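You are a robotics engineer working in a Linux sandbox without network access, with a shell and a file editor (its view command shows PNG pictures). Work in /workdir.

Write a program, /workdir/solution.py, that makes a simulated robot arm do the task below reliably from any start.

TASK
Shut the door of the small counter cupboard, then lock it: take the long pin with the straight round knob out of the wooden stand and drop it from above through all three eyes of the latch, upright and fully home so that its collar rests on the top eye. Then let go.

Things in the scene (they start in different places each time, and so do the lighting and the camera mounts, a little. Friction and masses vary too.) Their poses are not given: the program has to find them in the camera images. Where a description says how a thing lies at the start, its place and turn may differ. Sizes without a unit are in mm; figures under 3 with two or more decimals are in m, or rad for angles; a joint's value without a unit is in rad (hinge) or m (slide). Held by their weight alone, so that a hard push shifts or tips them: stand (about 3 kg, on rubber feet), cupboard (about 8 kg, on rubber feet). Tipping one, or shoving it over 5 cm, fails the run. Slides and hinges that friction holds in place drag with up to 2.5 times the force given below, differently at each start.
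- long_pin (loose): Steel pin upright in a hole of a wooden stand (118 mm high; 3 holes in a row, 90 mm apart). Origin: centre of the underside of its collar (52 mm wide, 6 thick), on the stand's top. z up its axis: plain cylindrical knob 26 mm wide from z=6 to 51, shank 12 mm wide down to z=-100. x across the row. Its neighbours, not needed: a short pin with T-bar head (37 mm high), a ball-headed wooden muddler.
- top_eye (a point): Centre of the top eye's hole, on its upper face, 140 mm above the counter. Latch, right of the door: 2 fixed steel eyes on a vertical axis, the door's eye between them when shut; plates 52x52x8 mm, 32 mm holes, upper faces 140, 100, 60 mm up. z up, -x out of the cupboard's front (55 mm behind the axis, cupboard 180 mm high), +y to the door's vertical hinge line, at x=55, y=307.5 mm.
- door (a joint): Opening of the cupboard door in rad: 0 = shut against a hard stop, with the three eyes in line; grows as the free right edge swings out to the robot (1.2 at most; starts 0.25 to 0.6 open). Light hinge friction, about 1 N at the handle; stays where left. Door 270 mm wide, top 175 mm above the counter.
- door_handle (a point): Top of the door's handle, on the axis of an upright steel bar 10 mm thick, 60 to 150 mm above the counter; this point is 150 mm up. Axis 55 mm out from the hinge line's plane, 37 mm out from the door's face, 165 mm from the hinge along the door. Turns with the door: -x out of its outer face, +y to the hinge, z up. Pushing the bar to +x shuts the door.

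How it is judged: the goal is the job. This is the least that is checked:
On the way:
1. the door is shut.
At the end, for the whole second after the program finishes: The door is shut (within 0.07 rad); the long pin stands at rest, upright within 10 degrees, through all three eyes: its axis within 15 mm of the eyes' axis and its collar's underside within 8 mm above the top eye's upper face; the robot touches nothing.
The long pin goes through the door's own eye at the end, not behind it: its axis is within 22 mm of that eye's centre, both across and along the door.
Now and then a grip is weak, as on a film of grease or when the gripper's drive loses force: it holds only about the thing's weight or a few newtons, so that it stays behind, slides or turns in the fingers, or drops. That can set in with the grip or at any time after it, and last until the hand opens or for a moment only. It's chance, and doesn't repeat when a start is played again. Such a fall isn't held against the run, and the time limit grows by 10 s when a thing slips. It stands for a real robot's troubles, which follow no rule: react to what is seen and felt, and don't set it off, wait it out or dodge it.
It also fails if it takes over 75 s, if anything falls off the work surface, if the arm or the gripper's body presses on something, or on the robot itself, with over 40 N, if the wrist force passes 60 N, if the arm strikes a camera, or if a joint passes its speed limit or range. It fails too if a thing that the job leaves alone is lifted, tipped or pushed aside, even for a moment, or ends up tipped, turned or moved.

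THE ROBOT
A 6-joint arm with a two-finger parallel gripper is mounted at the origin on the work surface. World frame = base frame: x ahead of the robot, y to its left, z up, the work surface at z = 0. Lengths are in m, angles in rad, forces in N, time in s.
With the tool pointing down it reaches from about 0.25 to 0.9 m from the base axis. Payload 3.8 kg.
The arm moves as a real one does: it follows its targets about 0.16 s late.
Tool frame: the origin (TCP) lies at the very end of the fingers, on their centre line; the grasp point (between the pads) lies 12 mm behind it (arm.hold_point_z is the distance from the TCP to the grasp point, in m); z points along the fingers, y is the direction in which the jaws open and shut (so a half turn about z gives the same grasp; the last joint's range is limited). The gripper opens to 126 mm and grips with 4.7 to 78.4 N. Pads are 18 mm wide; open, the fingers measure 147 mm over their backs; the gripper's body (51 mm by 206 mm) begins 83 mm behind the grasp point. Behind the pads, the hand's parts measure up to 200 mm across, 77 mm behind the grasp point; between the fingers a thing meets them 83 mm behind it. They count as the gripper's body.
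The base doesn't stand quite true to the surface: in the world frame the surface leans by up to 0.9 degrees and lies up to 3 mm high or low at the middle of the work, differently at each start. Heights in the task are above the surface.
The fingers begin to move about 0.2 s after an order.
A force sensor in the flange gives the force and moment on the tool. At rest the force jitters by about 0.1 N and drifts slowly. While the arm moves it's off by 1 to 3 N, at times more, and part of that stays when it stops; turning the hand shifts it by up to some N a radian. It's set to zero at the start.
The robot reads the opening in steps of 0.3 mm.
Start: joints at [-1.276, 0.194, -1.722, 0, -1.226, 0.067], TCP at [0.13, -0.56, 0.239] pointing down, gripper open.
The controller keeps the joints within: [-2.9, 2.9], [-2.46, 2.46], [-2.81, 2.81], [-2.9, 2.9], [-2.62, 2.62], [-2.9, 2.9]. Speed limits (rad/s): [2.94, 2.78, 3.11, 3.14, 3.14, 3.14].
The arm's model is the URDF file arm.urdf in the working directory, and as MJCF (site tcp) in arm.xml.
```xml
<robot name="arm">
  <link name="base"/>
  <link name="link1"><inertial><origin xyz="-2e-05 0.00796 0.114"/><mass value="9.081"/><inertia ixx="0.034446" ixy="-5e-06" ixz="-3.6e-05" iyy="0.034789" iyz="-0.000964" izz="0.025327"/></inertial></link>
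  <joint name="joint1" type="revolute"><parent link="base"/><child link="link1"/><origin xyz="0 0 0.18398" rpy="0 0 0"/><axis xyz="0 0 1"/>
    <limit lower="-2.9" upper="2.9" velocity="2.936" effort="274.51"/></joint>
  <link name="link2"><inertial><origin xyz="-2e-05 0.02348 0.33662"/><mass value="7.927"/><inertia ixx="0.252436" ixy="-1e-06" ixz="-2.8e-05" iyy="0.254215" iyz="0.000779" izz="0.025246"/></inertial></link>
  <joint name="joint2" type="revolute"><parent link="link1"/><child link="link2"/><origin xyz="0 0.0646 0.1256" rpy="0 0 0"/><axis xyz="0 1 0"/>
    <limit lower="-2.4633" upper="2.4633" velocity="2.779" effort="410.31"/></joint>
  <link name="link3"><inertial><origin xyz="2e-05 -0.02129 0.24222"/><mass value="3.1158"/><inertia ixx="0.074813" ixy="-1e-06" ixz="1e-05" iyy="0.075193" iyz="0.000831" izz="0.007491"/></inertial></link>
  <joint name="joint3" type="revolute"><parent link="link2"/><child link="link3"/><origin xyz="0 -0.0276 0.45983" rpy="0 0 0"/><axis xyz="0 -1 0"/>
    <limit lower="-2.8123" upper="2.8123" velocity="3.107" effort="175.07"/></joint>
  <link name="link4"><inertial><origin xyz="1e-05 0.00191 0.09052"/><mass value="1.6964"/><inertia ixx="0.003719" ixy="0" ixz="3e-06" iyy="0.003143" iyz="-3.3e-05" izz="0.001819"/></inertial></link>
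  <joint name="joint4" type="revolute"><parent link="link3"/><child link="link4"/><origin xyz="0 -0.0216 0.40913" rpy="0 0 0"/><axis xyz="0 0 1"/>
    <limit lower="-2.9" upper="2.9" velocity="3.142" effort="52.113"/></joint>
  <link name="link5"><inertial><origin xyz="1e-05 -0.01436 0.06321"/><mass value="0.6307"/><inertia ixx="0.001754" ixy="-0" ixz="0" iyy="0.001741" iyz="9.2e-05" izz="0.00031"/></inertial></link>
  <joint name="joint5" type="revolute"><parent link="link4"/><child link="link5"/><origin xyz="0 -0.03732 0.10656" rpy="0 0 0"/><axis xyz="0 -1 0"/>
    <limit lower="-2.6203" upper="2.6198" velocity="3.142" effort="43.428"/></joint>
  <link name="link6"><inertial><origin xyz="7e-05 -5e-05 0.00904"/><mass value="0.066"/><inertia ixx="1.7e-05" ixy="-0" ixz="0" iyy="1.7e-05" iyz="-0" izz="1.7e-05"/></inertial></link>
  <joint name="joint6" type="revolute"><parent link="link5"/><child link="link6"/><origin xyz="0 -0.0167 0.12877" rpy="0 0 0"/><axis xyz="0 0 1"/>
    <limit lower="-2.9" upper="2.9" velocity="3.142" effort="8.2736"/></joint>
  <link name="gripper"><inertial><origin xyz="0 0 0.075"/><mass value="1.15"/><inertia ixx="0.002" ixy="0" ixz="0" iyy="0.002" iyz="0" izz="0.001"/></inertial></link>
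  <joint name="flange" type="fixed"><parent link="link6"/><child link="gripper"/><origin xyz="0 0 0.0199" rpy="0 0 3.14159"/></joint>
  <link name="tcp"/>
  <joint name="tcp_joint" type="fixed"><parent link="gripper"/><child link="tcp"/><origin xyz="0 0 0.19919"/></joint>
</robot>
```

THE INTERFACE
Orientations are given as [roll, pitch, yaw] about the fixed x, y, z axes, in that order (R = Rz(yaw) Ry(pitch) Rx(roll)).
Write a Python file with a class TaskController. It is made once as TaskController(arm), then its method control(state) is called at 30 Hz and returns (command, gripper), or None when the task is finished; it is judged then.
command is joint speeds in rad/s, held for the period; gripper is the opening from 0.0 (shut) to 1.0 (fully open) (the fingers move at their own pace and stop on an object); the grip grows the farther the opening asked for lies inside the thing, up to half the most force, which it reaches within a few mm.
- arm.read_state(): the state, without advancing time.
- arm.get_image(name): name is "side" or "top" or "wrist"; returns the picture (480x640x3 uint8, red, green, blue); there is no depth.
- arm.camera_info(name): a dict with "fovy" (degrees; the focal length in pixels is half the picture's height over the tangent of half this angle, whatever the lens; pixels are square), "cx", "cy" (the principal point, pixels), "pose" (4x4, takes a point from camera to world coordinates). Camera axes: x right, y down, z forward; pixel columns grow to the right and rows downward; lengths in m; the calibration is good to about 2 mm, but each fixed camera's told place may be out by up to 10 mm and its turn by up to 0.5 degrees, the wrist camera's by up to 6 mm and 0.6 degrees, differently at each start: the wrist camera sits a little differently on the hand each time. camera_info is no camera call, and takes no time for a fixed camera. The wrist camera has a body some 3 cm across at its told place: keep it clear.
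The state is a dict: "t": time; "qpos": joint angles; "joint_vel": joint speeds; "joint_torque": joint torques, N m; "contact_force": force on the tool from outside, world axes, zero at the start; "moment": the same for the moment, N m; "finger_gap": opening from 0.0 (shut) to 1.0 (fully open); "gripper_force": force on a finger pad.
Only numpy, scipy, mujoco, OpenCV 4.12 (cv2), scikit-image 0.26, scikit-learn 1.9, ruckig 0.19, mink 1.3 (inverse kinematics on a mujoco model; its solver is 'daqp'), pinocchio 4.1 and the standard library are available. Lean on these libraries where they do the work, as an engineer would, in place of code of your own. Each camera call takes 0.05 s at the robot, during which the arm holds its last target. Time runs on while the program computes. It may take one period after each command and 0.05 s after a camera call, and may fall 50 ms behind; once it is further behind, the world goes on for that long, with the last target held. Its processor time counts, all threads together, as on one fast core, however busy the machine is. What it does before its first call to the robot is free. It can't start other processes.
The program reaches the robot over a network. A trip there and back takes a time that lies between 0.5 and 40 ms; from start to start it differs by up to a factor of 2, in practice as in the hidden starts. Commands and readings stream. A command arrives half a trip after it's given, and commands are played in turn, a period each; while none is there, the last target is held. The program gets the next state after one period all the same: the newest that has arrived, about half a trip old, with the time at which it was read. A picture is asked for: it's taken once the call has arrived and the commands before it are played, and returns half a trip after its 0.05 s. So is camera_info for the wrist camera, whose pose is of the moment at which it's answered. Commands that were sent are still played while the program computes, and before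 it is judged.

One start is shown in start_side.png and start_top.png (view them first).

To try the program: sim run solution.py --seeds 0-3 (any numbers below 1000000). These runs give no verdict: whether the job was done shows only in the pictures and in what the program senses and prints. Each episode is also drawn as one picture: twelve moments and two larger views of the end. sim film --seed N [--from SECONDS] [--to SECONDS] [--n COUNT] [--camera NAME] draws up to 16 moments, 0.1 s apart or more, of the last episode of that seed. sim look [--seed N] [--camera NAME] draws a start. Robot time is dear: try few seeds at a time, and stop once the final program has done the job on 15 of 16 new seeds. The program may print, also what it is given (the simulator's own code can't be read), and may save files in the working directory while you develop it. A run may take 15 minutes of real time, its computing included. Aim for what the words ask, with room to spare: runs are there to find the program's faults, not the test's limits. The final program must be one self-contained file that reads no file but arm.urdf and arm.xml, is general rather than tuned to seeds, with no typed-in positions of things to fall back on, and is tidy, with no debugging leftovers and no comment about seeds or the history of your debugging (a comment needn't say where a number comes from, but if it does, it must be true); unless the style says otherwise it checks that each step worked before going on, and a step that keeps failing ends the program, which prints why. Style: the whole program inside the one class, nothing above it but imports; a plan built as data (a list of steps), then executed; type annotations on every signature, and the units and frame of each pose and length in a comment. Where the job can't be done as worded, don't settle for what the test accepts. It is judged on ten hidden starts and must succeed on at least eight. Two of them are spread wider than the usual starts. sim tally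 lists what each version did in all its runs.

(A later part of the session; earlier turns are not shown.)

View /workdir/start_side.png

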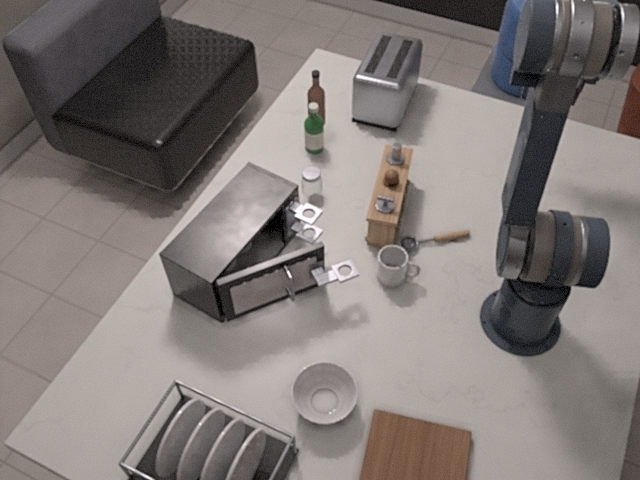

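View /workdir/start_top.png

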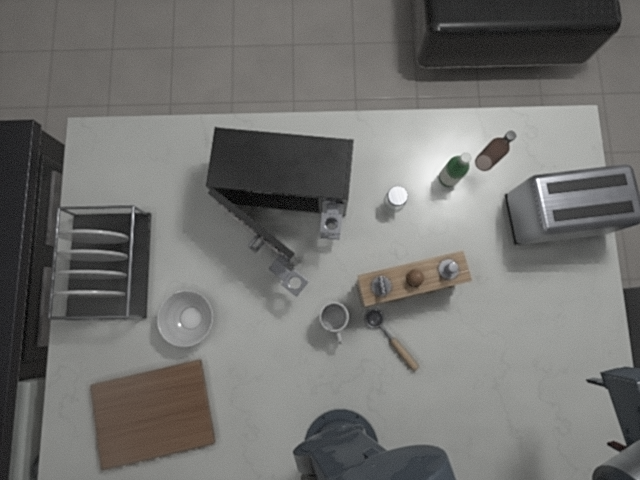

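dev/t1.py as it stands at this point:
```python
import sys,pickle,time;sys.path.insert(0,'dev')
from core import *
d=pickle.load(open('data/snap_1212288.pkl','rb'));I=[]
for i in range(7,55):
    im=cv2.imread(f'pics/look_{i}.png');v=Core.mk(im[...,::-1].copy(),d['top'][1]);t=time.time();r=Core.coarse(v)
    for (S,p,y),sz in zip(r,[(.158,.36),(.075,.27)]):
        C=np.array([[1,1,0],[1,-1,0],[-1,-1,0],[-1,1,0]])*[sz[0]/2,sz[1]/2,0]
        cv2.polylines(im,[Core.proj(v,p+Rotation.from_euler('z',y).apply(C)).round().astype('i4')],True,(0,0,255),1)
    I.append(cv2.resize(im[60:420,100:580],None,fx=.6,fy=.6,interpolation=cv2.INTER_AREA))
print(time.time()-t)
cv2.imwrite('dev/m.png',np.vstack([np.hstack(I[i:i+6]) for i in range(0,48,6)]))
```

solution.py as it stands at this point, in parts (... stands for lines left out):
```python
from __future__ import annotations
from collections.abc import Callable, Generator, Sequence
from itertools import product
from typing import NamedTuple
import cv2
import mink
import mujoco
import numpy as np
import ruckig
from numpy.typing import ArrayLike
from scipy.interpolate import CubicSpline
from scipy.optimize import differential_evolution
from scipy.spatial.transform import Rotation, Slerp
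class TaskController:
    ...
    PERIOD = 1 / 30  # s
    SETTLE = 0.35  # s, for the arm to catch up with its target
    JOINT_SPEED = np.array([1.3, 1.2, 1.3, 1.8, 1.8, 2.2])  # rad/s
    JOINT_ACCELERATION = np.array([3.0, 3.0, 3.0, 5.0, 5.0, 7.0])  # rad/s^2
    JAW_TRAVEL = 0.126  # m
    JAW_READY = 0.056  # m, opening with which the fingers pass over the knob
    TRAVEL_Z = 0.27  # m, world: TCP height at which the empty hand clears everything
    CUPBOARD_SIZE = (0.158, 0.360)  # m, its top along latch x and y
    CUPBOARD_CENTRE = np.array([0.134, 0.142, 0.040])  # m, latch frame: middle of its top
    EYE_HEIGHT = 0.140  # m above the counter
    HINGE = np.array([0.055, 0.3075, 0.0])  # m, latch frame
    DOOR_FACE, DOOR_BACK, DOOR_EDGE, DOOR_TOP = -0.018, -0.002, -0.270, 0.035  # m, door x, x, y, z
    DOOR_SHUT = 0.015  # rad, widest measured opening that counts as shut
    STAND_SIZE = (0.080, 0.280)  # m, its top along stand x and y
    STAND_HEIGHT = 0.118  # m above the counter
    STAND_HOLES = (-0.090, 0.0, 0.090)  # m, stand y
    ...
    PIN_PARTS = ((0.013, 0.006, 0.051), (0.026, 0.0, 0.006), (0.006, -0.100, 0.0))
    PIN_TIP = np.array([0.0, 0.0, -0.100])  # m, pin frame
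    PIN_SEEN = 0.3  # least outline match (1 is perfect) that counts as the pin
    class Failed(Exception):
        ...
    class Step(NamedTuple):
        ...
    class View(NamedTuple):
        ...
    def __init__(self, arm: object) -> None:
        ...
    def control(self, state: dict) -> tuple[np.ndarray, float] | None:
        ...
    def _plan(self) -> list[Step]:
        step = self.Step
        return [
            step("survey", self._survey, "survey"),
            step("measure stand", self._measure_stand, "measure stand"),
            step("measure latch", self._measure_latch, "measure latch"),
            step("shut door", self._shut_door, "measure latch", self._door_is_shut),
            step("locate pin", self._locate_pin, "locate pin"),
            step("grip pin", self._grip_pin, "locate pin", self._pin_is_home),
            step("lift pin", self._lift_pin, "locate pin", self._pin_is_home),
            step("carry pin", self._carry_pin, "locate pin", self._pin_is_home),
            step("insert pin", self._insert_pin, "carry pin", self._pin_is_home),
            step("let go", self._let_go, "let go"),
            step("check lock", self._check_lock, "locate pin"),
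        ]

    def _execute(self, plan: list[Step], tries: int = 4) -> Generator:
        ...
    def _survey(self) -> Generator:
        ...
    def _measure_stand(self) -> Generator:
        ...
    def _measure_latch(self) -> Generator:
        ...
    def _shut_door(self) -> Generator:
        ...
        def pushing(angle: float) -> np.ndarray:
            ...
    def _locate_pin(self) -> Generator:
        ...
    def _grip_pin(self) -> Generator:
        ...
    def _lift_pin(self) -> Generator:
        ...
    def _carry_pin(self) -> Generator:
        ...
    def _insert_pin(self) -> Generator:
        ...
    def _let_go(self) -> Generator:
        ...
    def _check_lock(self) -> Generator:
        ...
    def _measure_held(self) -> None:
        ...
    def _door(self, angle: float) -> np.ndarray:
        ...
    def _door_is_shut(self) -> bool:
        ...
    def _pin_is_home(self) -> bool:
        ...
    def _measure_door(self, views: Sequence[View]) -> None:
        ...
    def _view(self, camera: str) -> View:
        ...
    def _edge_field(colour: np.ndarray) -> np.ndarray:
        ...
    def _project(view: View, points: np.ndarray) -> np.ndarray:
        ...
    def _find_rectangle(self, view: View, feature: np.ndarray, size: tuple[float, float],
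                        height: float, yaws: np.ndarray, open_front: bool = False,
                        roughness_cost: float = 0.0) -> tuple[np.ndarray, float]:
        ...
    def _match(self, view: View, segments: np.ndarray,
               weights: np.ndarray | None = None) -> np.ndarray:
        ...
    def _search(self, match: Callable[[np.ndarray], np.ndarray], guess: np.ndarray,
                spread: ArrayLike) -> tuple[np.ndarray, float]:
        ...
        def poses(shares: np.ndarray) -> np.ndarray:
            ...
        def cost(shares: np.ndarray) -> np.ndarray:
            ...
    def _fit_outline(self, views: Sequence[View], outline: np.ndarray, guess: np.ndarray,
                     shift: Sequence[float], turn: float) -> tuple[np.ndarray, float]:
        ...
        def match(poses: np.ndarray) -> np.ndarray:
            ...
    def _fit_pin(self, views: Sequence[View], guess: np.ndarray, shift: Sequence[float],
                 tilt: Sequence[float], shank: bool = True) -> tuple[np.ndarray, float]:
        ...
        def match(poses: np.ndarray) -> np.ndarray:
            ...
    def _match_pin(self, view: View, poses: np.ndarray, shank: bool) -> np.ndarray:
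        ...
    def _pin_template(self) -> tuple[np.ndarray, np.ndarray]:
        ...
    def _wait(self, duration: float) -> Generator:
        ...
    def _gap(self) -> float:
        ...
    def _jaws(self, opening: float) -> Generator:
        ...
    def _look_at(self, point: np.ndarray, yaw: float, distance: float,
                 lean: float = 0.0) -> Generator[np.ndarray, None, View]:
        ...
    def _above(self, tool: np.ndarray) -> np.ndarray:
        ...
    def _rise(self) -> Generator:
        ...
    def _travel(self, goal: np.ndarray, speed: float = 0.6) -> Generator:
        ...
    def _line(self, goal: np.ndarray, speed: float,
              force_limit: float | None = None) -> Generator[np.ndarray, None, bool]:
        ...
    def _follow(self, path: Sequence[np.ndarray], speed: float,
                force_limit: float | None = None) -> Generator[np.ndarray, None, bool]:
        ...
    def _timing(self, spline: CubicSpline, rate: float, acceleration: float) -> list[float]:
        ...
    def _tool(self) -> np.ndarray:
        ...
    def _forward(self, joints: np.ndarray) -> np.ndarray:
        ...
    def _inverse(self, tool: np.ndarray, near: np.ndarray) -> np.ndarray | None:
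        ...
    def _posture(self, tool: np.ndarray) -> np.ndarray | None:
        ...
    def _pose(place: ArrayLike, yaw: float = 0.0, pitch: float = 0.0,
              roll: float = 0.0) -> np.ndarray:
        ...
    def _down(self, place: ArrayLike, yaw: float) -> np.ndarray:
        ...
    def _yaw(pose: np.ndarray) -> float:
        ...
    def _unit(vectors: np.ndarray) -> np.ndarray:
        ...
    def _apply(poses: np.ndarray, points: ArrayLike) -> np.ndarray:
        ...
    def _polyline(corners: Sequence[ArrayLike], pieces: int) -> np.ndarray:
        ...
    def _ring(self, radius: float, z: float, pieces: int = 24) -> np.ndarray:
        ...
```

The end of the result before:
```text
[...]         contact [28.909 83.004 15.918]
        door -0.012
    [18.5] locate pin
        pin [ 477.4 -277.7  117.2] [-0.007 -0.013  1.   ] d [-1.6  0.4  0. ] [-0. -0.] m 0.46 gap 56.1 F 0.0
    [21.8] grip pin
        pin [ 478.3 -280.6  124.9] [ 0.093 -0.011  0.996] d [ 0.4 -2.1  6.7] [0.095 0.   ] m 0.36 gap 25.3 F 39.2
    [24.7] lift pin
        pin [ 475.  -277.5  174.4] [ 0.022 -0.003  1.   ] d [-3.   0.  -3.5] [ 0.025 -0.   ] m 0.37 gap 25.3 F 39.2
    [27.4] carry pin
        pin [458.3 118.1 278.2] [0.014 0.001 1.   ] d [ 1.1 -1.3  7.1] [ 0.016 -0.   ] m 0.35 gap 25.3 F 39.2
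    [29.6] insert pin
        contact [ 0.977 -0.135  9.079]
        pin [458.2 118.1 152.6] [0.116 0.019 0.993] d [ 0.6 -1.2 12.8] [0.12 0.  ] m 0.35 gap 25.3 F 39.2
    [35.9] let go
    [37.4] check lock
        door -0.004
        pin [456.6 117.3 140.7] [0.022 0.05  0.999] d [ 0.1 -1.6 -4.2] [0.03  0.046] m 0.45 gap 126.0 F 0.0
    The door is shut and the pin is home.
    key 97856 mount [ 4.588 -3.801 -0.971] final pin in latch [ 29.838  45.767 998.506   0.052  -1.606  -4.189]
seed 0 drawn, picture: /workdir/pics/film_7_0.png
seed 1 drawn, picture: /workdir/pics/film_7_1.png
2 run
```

```bash
cd /workdir; cat > dev/off.py <<'E'
import sys,pickle,glob,time;sys.path.insert(0,'/workdir')
import numpy as np,cv2
from solution import TaskController as TC
np.set_printoptions(precision=3,suppress=True,linewidth=200)
class Arm:
    hold_point_z=.0115
    def read_state(s): return dict(qpos=np.array([-1.276,.194,-1.722,0,-1.226,.067]),t=0)
    def camera_info(s,n): return pickle.load(open('data/snap_1212288.pkl','rb'))[n][1]
C=TC(Arm())
def load(k): return pickle.load(open(f'data/run_{k}.pkl','rb'))
def view(d,i,pose=None):
    n,c,im,p,f,ce=d['views'][i];L=np.log(im.astype('f4')+20);return C.View(L,C._edge_field(L),p if pose is None else pose,f,ce)
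def crop(v,p,R=80,S=400):
    im=(np.exp(v.colour)-20).clip(0,255).astype('u1')[...,::-1];c=C._project(v,p[:3,3]);k=S/2/R
    im=cv2.warpAffine(im,np.array([[k,0,S/2-k*c[0]],[0,k,S/2-k*c[1]]]),(S,S),flags=2)
    a=p[:3,2];s=C._unit(v.pose[:3,3]-p[:3,3]);f=p.copy();f[:3,1]=C._unit(np.cross(a,s));f[:3,0]=np.cross(f[:3,1],a)
    w=C.pin_visible[round(np.degrees(np.arccos(a@s)))]
    for u in C._project(v,C._apply(f,C.pin_segments[w>0,0])): cv2.circle(im,tuple(((u-c)*k+S/2).round().astype(int)),1,(0,0,255),-1)
    return im
def tile(I,n):
    I=I+[I[0]*0]*(-len(I)%n);cv2.imwrite('dev/m.png',np.vstack([np.hstack(I[i:i+n]) for i in range(0,len(I),n)]))
if __name__=='__main__':
    I=[]
    for k in sys.argv[1:]:
        d=load(k)
        for n,vi,vp,g,p,m in d['calls']:
            im=crop(view(d,vi[-1],vp[-1]),p,100);cv2.putText(im,f'{n} {m:.2f}',(5,20),0,.6,(0,255,0),2);I.append(im)
    tile(I,5)
E
python dev/off.py 81226 97856; cd /workdir; python - <<'E'
import sys;sys.path.insert(0,'dev')
from off import *
d=load(97856);Li=np.linalg.inv(d['latch'])
for n,st,q in d['log'][::3]:
    if n in('shut door','insert pin'): print(n,round(st['t'],2),(Li@C._forward(q))[:3,3]*1e3,(Li@C._forward(st['qpos']))[:3,3]*1e3,st['contact_force'])
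E
```

View /workdir/dev/m.png

View /workdir/pics/film_7_1.png

```text
shut door 10.22 [-25.546  68.664 152.058] [-23.275  68.587 153.461] [ 2.142  7.407 -0.03 ]
shut door 10.32 [-29.7    73.386 149.451] [-23.949  68.48  153.374] [1.908 7.179 0.4  ]
shut door 10.43 [-40.509  85.672 142.667] [-25.537  69.857 152.657] [2.526 7.271 0.856]
shut door 10.53 [-54.054 101.069 134.166] [-32.571  75.15  149.259] [1.795 6.003 0.307]
shut door 10.62 [-64.519 112.964 127.598] [-43.074  86.948 142.361] [ 3.219  6.592 -1.104]
shut door 10.72 [-68.295 117.257 125.227] [-55.979 100.567 134.544] [ 1.451  7.538 -0.552]
shut door 10.82 [-68.512 117.503 125.091] [-65.507 111.079 128.829] [ 0.53   9.379 -0.188]
shut door 10.93 [-68.512 117.503 125.091] [-68.545 116.21  126.772] [ 1.164  7.749 -0.655]
shut door 11.03 [-68.512 117.503 125.091] [-68.165 117.461 126.656] [ 1.961  7.765 -0.112]
shut door 11.12 [-68.512 117.503 125.091] [-67.808 117.644 126.656] [ 1.937  7.827 -0.447]
shut door 11.22 [-68.512 117.503 123.493] [-67.623 117.741 126.662] [ 1.559  7.345 -0.269]
shut door 11.32 [-68.512 117.503 113.652] [-67.325 117.888 126.526] [1.819 7.571 0.157]
shut door 11.43 [-68.512 117.503  98.865] [-66.701 118.207 124.02 ] [1.837 7.416 0.407]
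shut door 11.53 [-68.512 117.503  83.879] [-66.433 118.344 115.549] [1.726 7.037 0.792]
shut door 11.62 [-68.512 117.503  68.892] [-67.266 117.926 100.455] [1.316 7.004 0.103]
shut door 11.72 [-68.512 117.503  53.906] [-67.984 117.56   84.146] [1.429 7.08  0.202]
shut door 11.82 [-68.512 117.503  38.919] [-68.051 117.532  68.961] [1.513 7.792 0.665]
shut door 11.93 [-68.512 117.503  24.38 ] [-67.942 117.589  54.132] [1.862 7.448 0.945]
shut door 12.03 [-68.512 117.503  15.968] [-67.942 117.591  39.267] [2.377 7.204 0.416]
shut door 12.12 [-68.512 117.503  15.   ] [-68.546 117.29   25.809] [ 2.104  7.837 -1.017]
shut door 12.22 [-68.512 117.503  15.   ] [-69.043 117.038  18.033] [0.84  8.255 0.288]
shut door 12.32 [-68.512 117.503  15.   ] [-68.133 117.502  16.377] [1.73  7.561 0.491]
shut door 12.43 [-68.512 117.503  15.   ] [-67.617 117.767  16.352] [1.13  7.44  0.739]
shut door 12.53 [-68.512 117.503  15.   ] [-67.459 117.852  16.355] [1.11  7.461 0.89 ]
shut door 12.62 [-68.512 117.503  15.   ] [-67.419 117.868  16.353] [1.144 7.74  0.934]
shut door 12.72 [-68.512 117.503  15.   ] [-67.409 117.873  16.356] [1.056 7.717 0.823]
shut door 12.82 [-68.463 117.471  15.   ] [-67.415 117.871  16.352] [0.925 7.935 0.988]
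shut door 12.93 [-65.52  115.591  15.   ] [-67.412 117.879  16.352] [1.026 7.489 1.031]
shut door 13.03 [-58.843 111.556  15.   ] [-67.609 117.768  15.673] [0.704 7.823 1.357]
shut door 13.12 [-51.862 107.664  15.   ] [-67.019 115.399  13.588] [0.859 8.154 0.217]
shut door 13.22 [-44.749 104.02   15.   ] [-61.002 111.55   13.38 ] [ 1.612  7.911 -0.191]
shut door 13.32 [-37.512 100.629  15.   ] [-51.972 107.819  14.708] [ 2.018  8.319 -0.393]
shut door 13.43 [-30.159  97.496  15.   ] [-43.859 103.962  15.279] [ 0.445  8.452 -1.675]
shut door 13.53 [-22.701  94.623  15.   ] [-36.316 100.412  15.44 ] [ 0.36   8.681 -2.001]
shut door 13.62 [-15.146  92.016  15.   ] [-28.691  97.305  15.611] [ 0.143  8.259 -1.7  ]
shut door 13.72 [-7.504 89.676 15.   ] [-20.948  94.546  15.737] [-0.415  8.237 -2.276]
shut door 13.82 [ 0.216 87.608 15.   ] [-13.063  92.089  15.829] [ 0.392  7.939 -2.528]
shut door 13.93 [ 8.004 85.812 15.   ] [-5.035 89.919 15.895] [-0.42   7.609 -2.032]
shut door 14.03 [15.832 84.296 15.   ] [ 3.138 88.042 15.95 ] [-0.387  6.875 -1.886]
shut door 14.12 [20.923 83.463 15.   ] [11.425 86.445 15.998] [ 0.471  7.76  -1.377]
shut door 14.22 [21.263 83.411 15.   ] [18.335 84.942 16.146] [0.45  8.614 0.063]
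shut door 14.32 [21.263 83.411 15.   ] [22.359 84.114 16.107] [0.05  8.749 0.344]
shut door 14.43 [21.263 83.411 15.   ] [22.742 83.715 15.98 ] [ 0.655  7.678 -0.407]
shut door 14.53 [21.263 83.411 15.   ] [22.612 83.659 15.996] [ 0.5    7.869 -0.385]
shut door 14.62 [21.263 83.411 15.   ] [22.47  83.605 15.994] [ 0.917  7.937 -0.443]
shut door 14.72 [21.263 83.411 15.   ] [22.385 83.577 15.993] [ 0.9    7.921 -0.215]
shut door 14.82 [21.263 83.411 15.   ] [22.337 83.564 15.997] [0.973 7.666 0.008]
shut door 14.93 [21.562 83.376 14.999] [22.305 83.547 15.995] [ 0.896  7.83  -0.085]
shut door 15.03 [22.351 83.282 14.996] [22.266 83.539 15.99 ] [ 0.995  7.734 -0.227]
shut door 15.12 [23.141 83.19  14.995] [22.262 83.598 16.045] [0.8   7.301 0.009]
shut door 15.22 [23.931 83.099 14.994] [22.956 83.997 16.369] [-0.367  8.537 -1.334]
shut door 15.32 [24.721 83.008 14.994] [23.956 83.762 16.245] [0.135 8.355 0.244]
shut door 15.43 [25.51  82.917 14.994] [24.924 83.594 16.128] [0.378 7.834 1.298]
shut door 15.53 [26.3   82.826 14.994] [25.756 83.473 16.034] [-0.     7.85   1.067]
shut door 15.62 [27.09  82.736 14.994] [26.554 83.387 15.984] [-0.2    7.242  0.676]
shut door 15.72 [27.88  82.645 14.994] [27.132 83.251 15.965] [-0.51   8.227  0.392]
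shut door 15.82 [28.669 82.554 14.994] [27.86  83.193 15.943] [-0.395  8.198  0.234]
shut door 15.93 [29.459 82.463 14.994] [28.712 83.105 15.932] [-0.719  8.082  0.375]
shut door 16.02 [29.181 82.814 15.61 ] [28.954 82.983 15.908] [-6.028 10.676  3.883]
shut door 16.12 [28.909 83.004 15.918] [29.001 82.972 15.938] [-7.343 10.763  3.273]
shut door 16.23 [28.909 83.004 15.918] [29.    82.974 15.95 ] [-7.278 10.824  3.093]
shut door 16.32 [28.909 83.004 15.918] [28.993 82.972 15.949] [-6.908 10.712  3.105]
shut door 16.43 [28.851 83.004 15.918] [28.993 82.976 15.946] [-6.954 10.583  2.838]
shut door 16.52 [25.49  83.002 15.912] [28.99  82.965 15.942] [-7.036 10.75   2.788]
shut door 16.62 [18.956 83.004 15.906] [29.001 82.972 15.951] [-7.056 10.756  2.95 ]
shut door 16.73 [16.911 83.005 15.905] [27.94  82.535 16.002] [1.104 8.343 0.211]
shut door 16.82 [16.909 83.005 16.378] [22.662 80.772 15.819] [ 1.254  7.649 -0.499]
shut door 16.93 [16.909 83.005 23.19 ] [18.529 80.306 16.154] [ 1.405  7.525 -0.358]
shut door 17.02 [16.909 83.005 41.658] [18.246 81.453 18.213] [1.506 7.454 0.09 ]
shut door 17.12 [16.909 83.005 69.314] [14.958 81.259 24.204] [ 0.741  8.264 -1.632]
shut door 17.23 [16.909 83.005 97.356] [13.723 81.312 42.217] [ 1.394  8.37  -2.719]
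shut door 17.32 [ 16.909  83.005 116.764] [15.373 81.999 69.108] [ 1.255  7.352 -1.728]
shut door 17.43 [ 16.909  83.005 124.425] [17.203 82.66  95.956] [1.046 7.32  0.044]
shut door 17.52 [ 16.909  83.005 125.091] [ 18.3    83.064 114.758] [1.657 7.784 1.281]
shut door 17.62 [ 15.694  82.849 126.115] [ 18.044  83.048 122.786] [1.114 8.144 0.589]
shut door 17.73 [  7.842  81.842 132.732] [ 16.773  82.775 124.058] [ 1.914  8.905 -0.38 ]
shut door 17.82 [ -5.382  80.146 143.874] [ 14.171  82.537 126.79 ] [ 2.389  8.609 -1.219]
shut door 17.93 [-16.866  78.673 153.552] [  8.157  82.355 136.548] [ 2.56   8.325 -0.291]
shut door 18.02 [-20.961  78.148 157.002] [ -3.75   81.055 147.799] [ 1.652  8.143 -0.063]
shut door 18.12 [-21.135  78.125 157.148] [-14.074  79.842 156.356] [0.982 6.957 1.082]
shut door 18.23 [-21.135  78.125 157.148] [-18.574  79.305 159.651] [0.769 6.866 0.769]
shut door 18.32 [-21.135  78.125 157.148] [-19.769  78.997 159.474] [1.714 7.329 0.458]
shut door 18.43 [-21.135  78.125 157.148] [-20.185  78.847 159.286] [1.348 7.607 0.3  ]
insert pin 29.58 [ -0.08   -0.188 138.94 ] [  0.75    0.032 140.194] [ 1.604  7.442 -1.239]
insert pin 29.84 [ -0.086  -0.189 135.452] [  0.907   0.346 140.201] [ 1.352  7.268 -1.342]
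insert pin 29.94 [ -0.086  -0.189 127.725] [  1.215   0.399 139.662] [ 1.336  7.767 -0.836]
insert pin 30.04 [ -0.086  -0.189 124.073] [  1.387   0.435 135.986] [ 1.545  7.488 -0.46 ]
insert pin 30.14 [ -0.086  -0.189 124.   ] [  0.389   0.253 129.261] [ 1.508  7.989 -2.077]
insert pin 30.24 [ -0.086  -0.189 124.   ] [ -0.413   0.11  125.175] [ 1.713  8.702 -2.325]
insert pin 30.34 [ -0.086  -0.189 124.   ] [  0.077   0.196 124.666] [ 1.421  8.414 -1.854]
insert pin 30.44 [ -0.086  -0.189 124.   ] [  0.262   0.23  124.674] [ 1.909  8.441 -1.436]
insert pin 30.54 [ -0.086  -0.189 122.544] [  0.311   0.236 124.667] [ 1.844  8.466 -1.508]
insert pin 30.64 [ -0.085  -0.189 118.587] [  0.612   0.291 124.67 ] [ 1.255  8.372 -1.529]
insert pin 30.74 [ -0.085  -0.189 114.591] [  1.59    0.46  123.769] [ 1.393  8.433 -1.262]
insert pin 30.84 [ -0.085  -0.189 110.595] [  1.239   0.398 119.887] [ 1.864  7.787 -0.976]
insert pin 30.94 [ -0.085  -0.189 106.599] [  0.623   0.291 115.197] [ 1.592  7.59  -1.985]
insert pin 31.04 [ -0.084  -0.189 102.603] [  0.488   0.266 110.995] [ 1.119  7.37  -1.67 ]
insert pin 31.14 [-0.084 -0.189 98.607] [  0.594   0.282 107.11 ] [ 1.003  7.679 -1.589]
insert pin 31.24 [-0.084 -0.189 94.611] [  0.653   0.294 103.204] [ 1.259  7.452 -1.069]
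insert pin 31.34 [-0.084 -0.189 90.614] [ 0.659  0.296 99.215] [ 1.078  7.225 -1.26 ]
insert pin 31.44 [-0.083 -0.189 86.618] [ 0.652  0.294 95.211] [ 1.181  7.65  -0.621]
insert pin 31.54 [-0.083 -0.189 82.622] [ 0.7    0.104 91.241] [ 1.548  7.557 -1.596]
insert pin 31.64 [-0.083 -0.189 78.626] [ 0.794 -0.165 87.298] [ 1.497  7.91  -1.557]
insert pin 31.74 [-0.083 -0.188 74.63 ] [ 0.802 -0.168 83.299] [ 1.058  7.354 -1.12 ]
insert pin 31.84 [-0.082 -0.188 70.634] [ 0.814 -0.167 79.3  ] [ 1.247  7.526 -0.692]
insert pin 31.94 [-0.082 -0.188 66.638] [ 0.82  -0.165 75.305] [ 1.344  8.461 -1.748]
insert pin 32.04 [-0.082 -0.188 62.642] [ 0.831 -0.168 71.309] [ 1.828  7.488 -1.156]
insert pin 32.14 [-0.082 -0.188 58.646] [ 0.84  -0.157 67.307] [ 1.357  7.675 -1.868]
insert pin 32.24 [-0.081 -0.188 54.65 ] [ 0.854 -0.155 63.312] [ 1.554  7.002 -1.079]
insert pin 32.34 [-0.081 -0.188 50.654] [ 0.853 -0.156 59.305] [ 1.118  8.229 -1.289]
insert pin 32.44 [-0.081 -0.188 46.658] [ 0.858 -0.154 55.305] [ 1.374  8.131 -1.024]
insert pin 32.54 [-0.081 -0.188 42.661] [ 0.876 -0.144 51.311] [ 1.173  7.677 -1.233]
insert pin 32.64 [-0.08  -0.188 38.665] [ 0.888 -0.147 47.315] [ 1.909  7.68  -1.562]
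insert pin 32.74 [-0.08  -0.188 34.669] [ 0.896 -0.143 43.318] [ 1.137  7.237 -0.975]
insert pin 32.84 [-0.08  -0.188 30.673] [ 0.899 -0.146 39.31 ] [ 1.376  7.759 -1.222]
insert pin 32.94 [-0.08  -0.188 26.677] [ 0.907 -0.138 35.316] [ 1.608  8.161 -0.543]
insert pin 33.04 [-0.079 -0.188 22.852] [ 0.921 -0.135 31.315] [ 0.676  7.849 -1.191]
insert pin 33.14 [-0.079 -0.188 21.998] [ 0.905 -0.137 27.332] [ 1.109  7.599 -1.817]
insert pin 33.24 [-0.079 -0.188 21.998] [ 0.587 -0.197 24.118] [ 1.171  7.635 -0.936]
insert pin 33.34 [-0.079 -0.188 21.998] [ 0.579 -0.199 22.999] [ 1.351  7.599 -1.129]
insert pin 33.44 [-0.079 -0.188 21.998] [ 0.845 -0.153 22.977] [ 1.458  7.637 -1.513]
insert pin 33.54 [-0.079 -0.188 21.998] [ 0.92  -0.136 22.984] [ 1.193  7.859 -1.128]
insert pin 33.64 [-0.079 -0.188 21.998] [ 0.932 -0.134 22.983] [ 1.078  7.423 -1.074]
insert pin 33.74 [-0.079 -0.188 21.998] [ 0.934 -0.135 22.978] [ 1.209  7.616 -1.308]
insert pin 33.84 [-0.08  -0.188 21.94 ] [ 0.937 -0.13  22.982] [ 1.065  7.715 -1.356]
insert pin 33.94 [-0.084 -0.189 20.995] [ 0.93  -0.137 22.98 ] [ 1.074  7.679 -1.586]
insert pin 34.04 [-0.086 -0.189 20.002] [ 0.98  -0.124 22.975] [ 0.461  7.16  -1.525]
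insert pin 34.14 [-0.087 -0.189 19.008] [ 1.456 -0.038 22.558] [ 1.655  7.621 -0.976]
insert pin 34.24 [-0.087 -0.189 18.015] [ 1.008 -0.125 21.144] [ 1.164  7.564 -0.807]
insert pin 34.34 [-0.087 -0.189 17.021] [ 0.834 -0.144 19.85 ] [ 1.011  7.152 -1.049]
insert pin 34.44 [-0.087 -0.189 16.027] [ 0.873 -0.141 18.839] [ 1.161  7.471 -0.765]
insert pin 34.54 [-0.087 -0.189 15.033] [ 0.922 -0.132 17.906] [ 1.365  7.824 -0.842]
insert pin 34.64 [-0.087 -0.189 14.039] [ 0.933 -0.134 16.937] [ 1.611  7.705 -0.591]
insert pin 34.74 [-0.087 -0.189 13.046] [ 0.925 -0.138 15.944] [ 1.219  7.667 -1.488]
insert pin 34.84 [-0.087 -0.189 12.052] [ 0.932 -0.134 14.952] [ 1.689  7.308 -1.313]
insert pin 34.94 [-0.087 -0.189 11.058] [ 0.927 -0.128 13.957] [ 1.599  7.263 -1.153]
insert pin 35.04 [-0.087 -0.189 10.064] [ 0.934 -0.13  12.961] [ 1.597  7.604 -1.312]
insert pin 35.14 [-0.087 -0.189  9.071] [ 0.942 -0.129 11.974] [ 1.593  8.043 -0.918]
insert pin 35.24 [-0.087 -0.189  8.077] [ 0.942 -0.127 10.979] [ 1.115  7.883 -0.949]
insert pin 35.34 [-0.087 -0.189  7.083] [ 0.94  -0.125  9.978] [ 1.378  7.614 -1.207]
insert pin 35.44 [ 0.269 -0.171  7.306] [ 0.977 -0.135  9.079] [0.567 6.796 5.05 ]
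insert pin 35.54 [ 0.977 -0.135  9.079] [ 1.099 -0.115  8.922] [-1.579  6.447 14.482]
insert pin 35.64 [ 0.977 -0.135  9.079] [ 1.106 -0.122  8.921] [-1.617  6.509 14.467]
insert pin 35.74 [ 0.977 -0.135  9.079] [ 1.103 -0.118  8.919] [-1.698  6.547 14.209]
insert pin 35.84 [ 0.977 -0.135  9.079] [ 1.104 -0.114  8.917] [-1.618  6.572 14.221]
```

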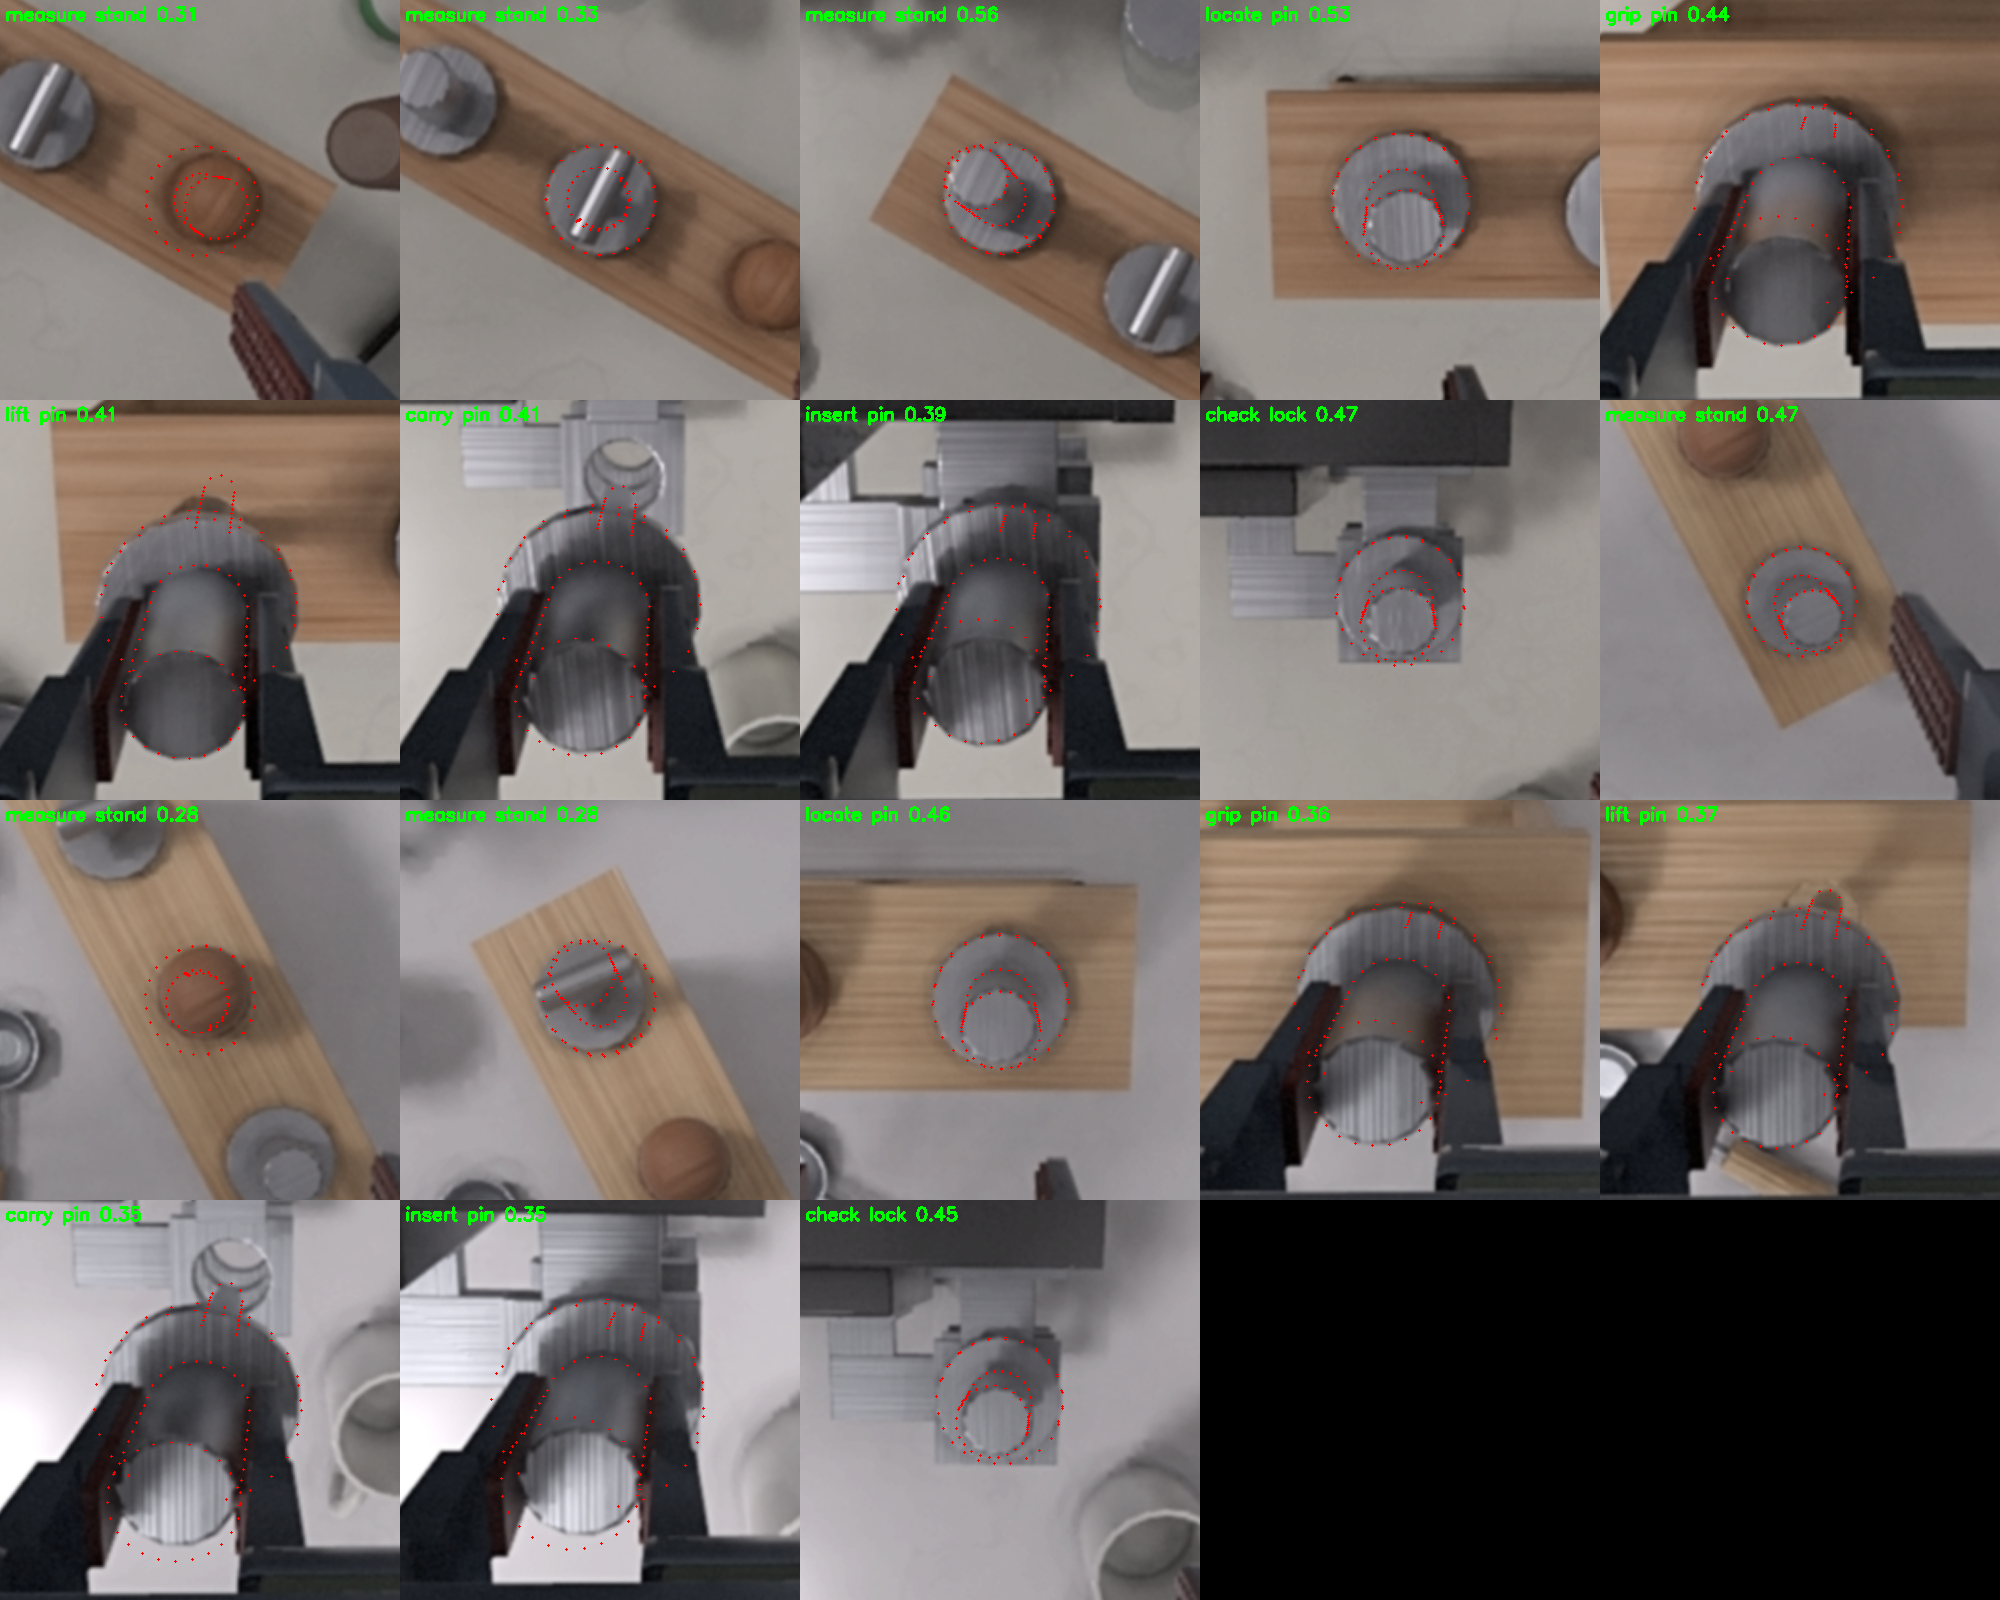

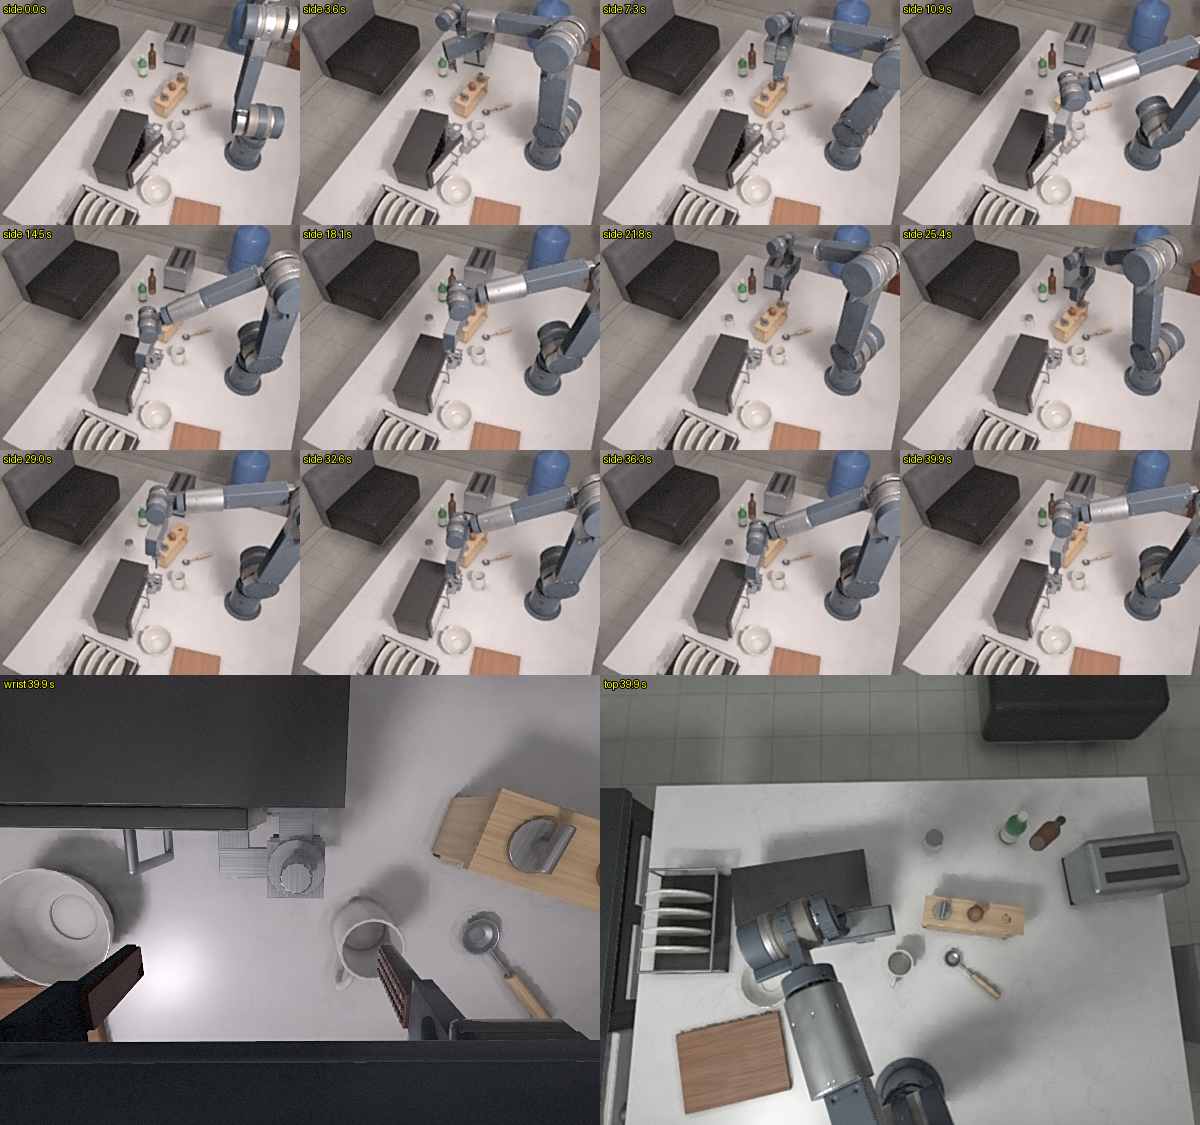

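```bash
cd /workdir; cat > dev/t4.py <<'E'
import sys;sys.path.insert(0,'dev')
from off import *
def ef(colour,k):
    dx, dy = cv2.Sobel(colour, -1, 1, 0) / 8, cv2.Sobel(colour, -1, 0, 1) / 8
    field = np.dstack([(dx * dx - dy * dy).mean(axis=2), (2 * dx * dy).mean(axis=2)])
    energy = np.linalg.norm(field, axis=2, keepdims=True) + 1e-12
    return field / (energy + k * np.sqrt(energy))
I=[]
for kk,bl in((.03,0),(.03,1.),(.08,1.)):
  print(kk,bl)
  for k in sys.argv[1:]:
    d=load(k)
    for n,vi,vp,g,p,m in d['calls']:
        if n.split()[0] not in('grip','lift','carry','insert'): continue
        v=view(d,vi[0],vp[0]);E=ef(v.colour,kk);M=np.ones((480,640),'f4')
        for sg in(1,-1):
            P=C._apply(g,[(x,sg*y-.002,z) for x in(-.011,.011) for y in(.010,.028) for z in(.012,.06)])
            cv2.fillConvexPoly(M,cv2.convexHull(C._project(v,P).astype('i4')),0)
        E=E*M[...,None]
        if bl:E=cv2.GaussianBlur(E,(0,0),bl)
        p,m=C._fit_pin([v._replace(edges=E)],g,(.006,.004,.03),(0,.2),False);e=np.linalg.inv(g)@p
        print(n,e[:3,3]*1e3,e[0,2].round(3),round(m,2))
        if bl and kk<.05: I.append(crop(v,p,100))
tile(I,4)
E
python dev/t4.py 81226 97856
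```

View /workdir/dev/m.png

```text
0.03 0
grip pin [-0.467 -2.289 -3.578] -0.032 0.29
lift pin [-1.013 -2.098 -4.278] -0.03 0.26
carry pin [-0.966 -2.143 -4.037] -0.027 0.25
insert pin [ 0.16  -2.897 -2.803] -0.04 0.22
grip pin [-1.947 -0.048 -5.457] -0.038 0.29
lift pin [-3.284 -0.122 -6.526] -0.006 0.25
carry pin [-2.496 -0.319 -5.246] -0.024 0.27
insert pin [-2.088  0.188 -6.397] -0.051 0.25
0.03 1.0
grip pin [-0.556 -2.211 -3.414] -0.029 0.26
lift pin [-0.772 -2.335 -3.873] -0.031 0.23
carry pin [-0.561 -2.002 -2.088] -0.01 0.22
insert pin [ -5.917  -2.02  -29.859] 0.127 0.2
grip pin [-2.274 -0.259 -4.876] -0.024 0.25
lift pin [-3.103 -0.168 -6.873] -0.018 0.21
carry pin [-2.006 -0.137 -4.447] -0.023 0.23
insert pin [-2.55   0.178 -6.773] -0.044 0.2
0.08 1.0
grip pin [-0.866 -2.166 -4.021] -0.03 0.19
lift pin [-0.953 -2.255 -4.074] -0.03 0.16
carry pin [-0.561 -1.973 -2.103] -0.009 0.16
insert pin [ -5.907  -2.006 -29.918] 0.125 0.13
grip pin [-2.278 -0.263 -5.184] -0.024 0.18
lift pin [ 0.123 -1.768  6.729] 0.113 0.14
carry pin [-2.128 -0.083 -4.802] -0.025 0.16
insert pin [-2.671  0.193 -7.117] -0.045 0.15
```

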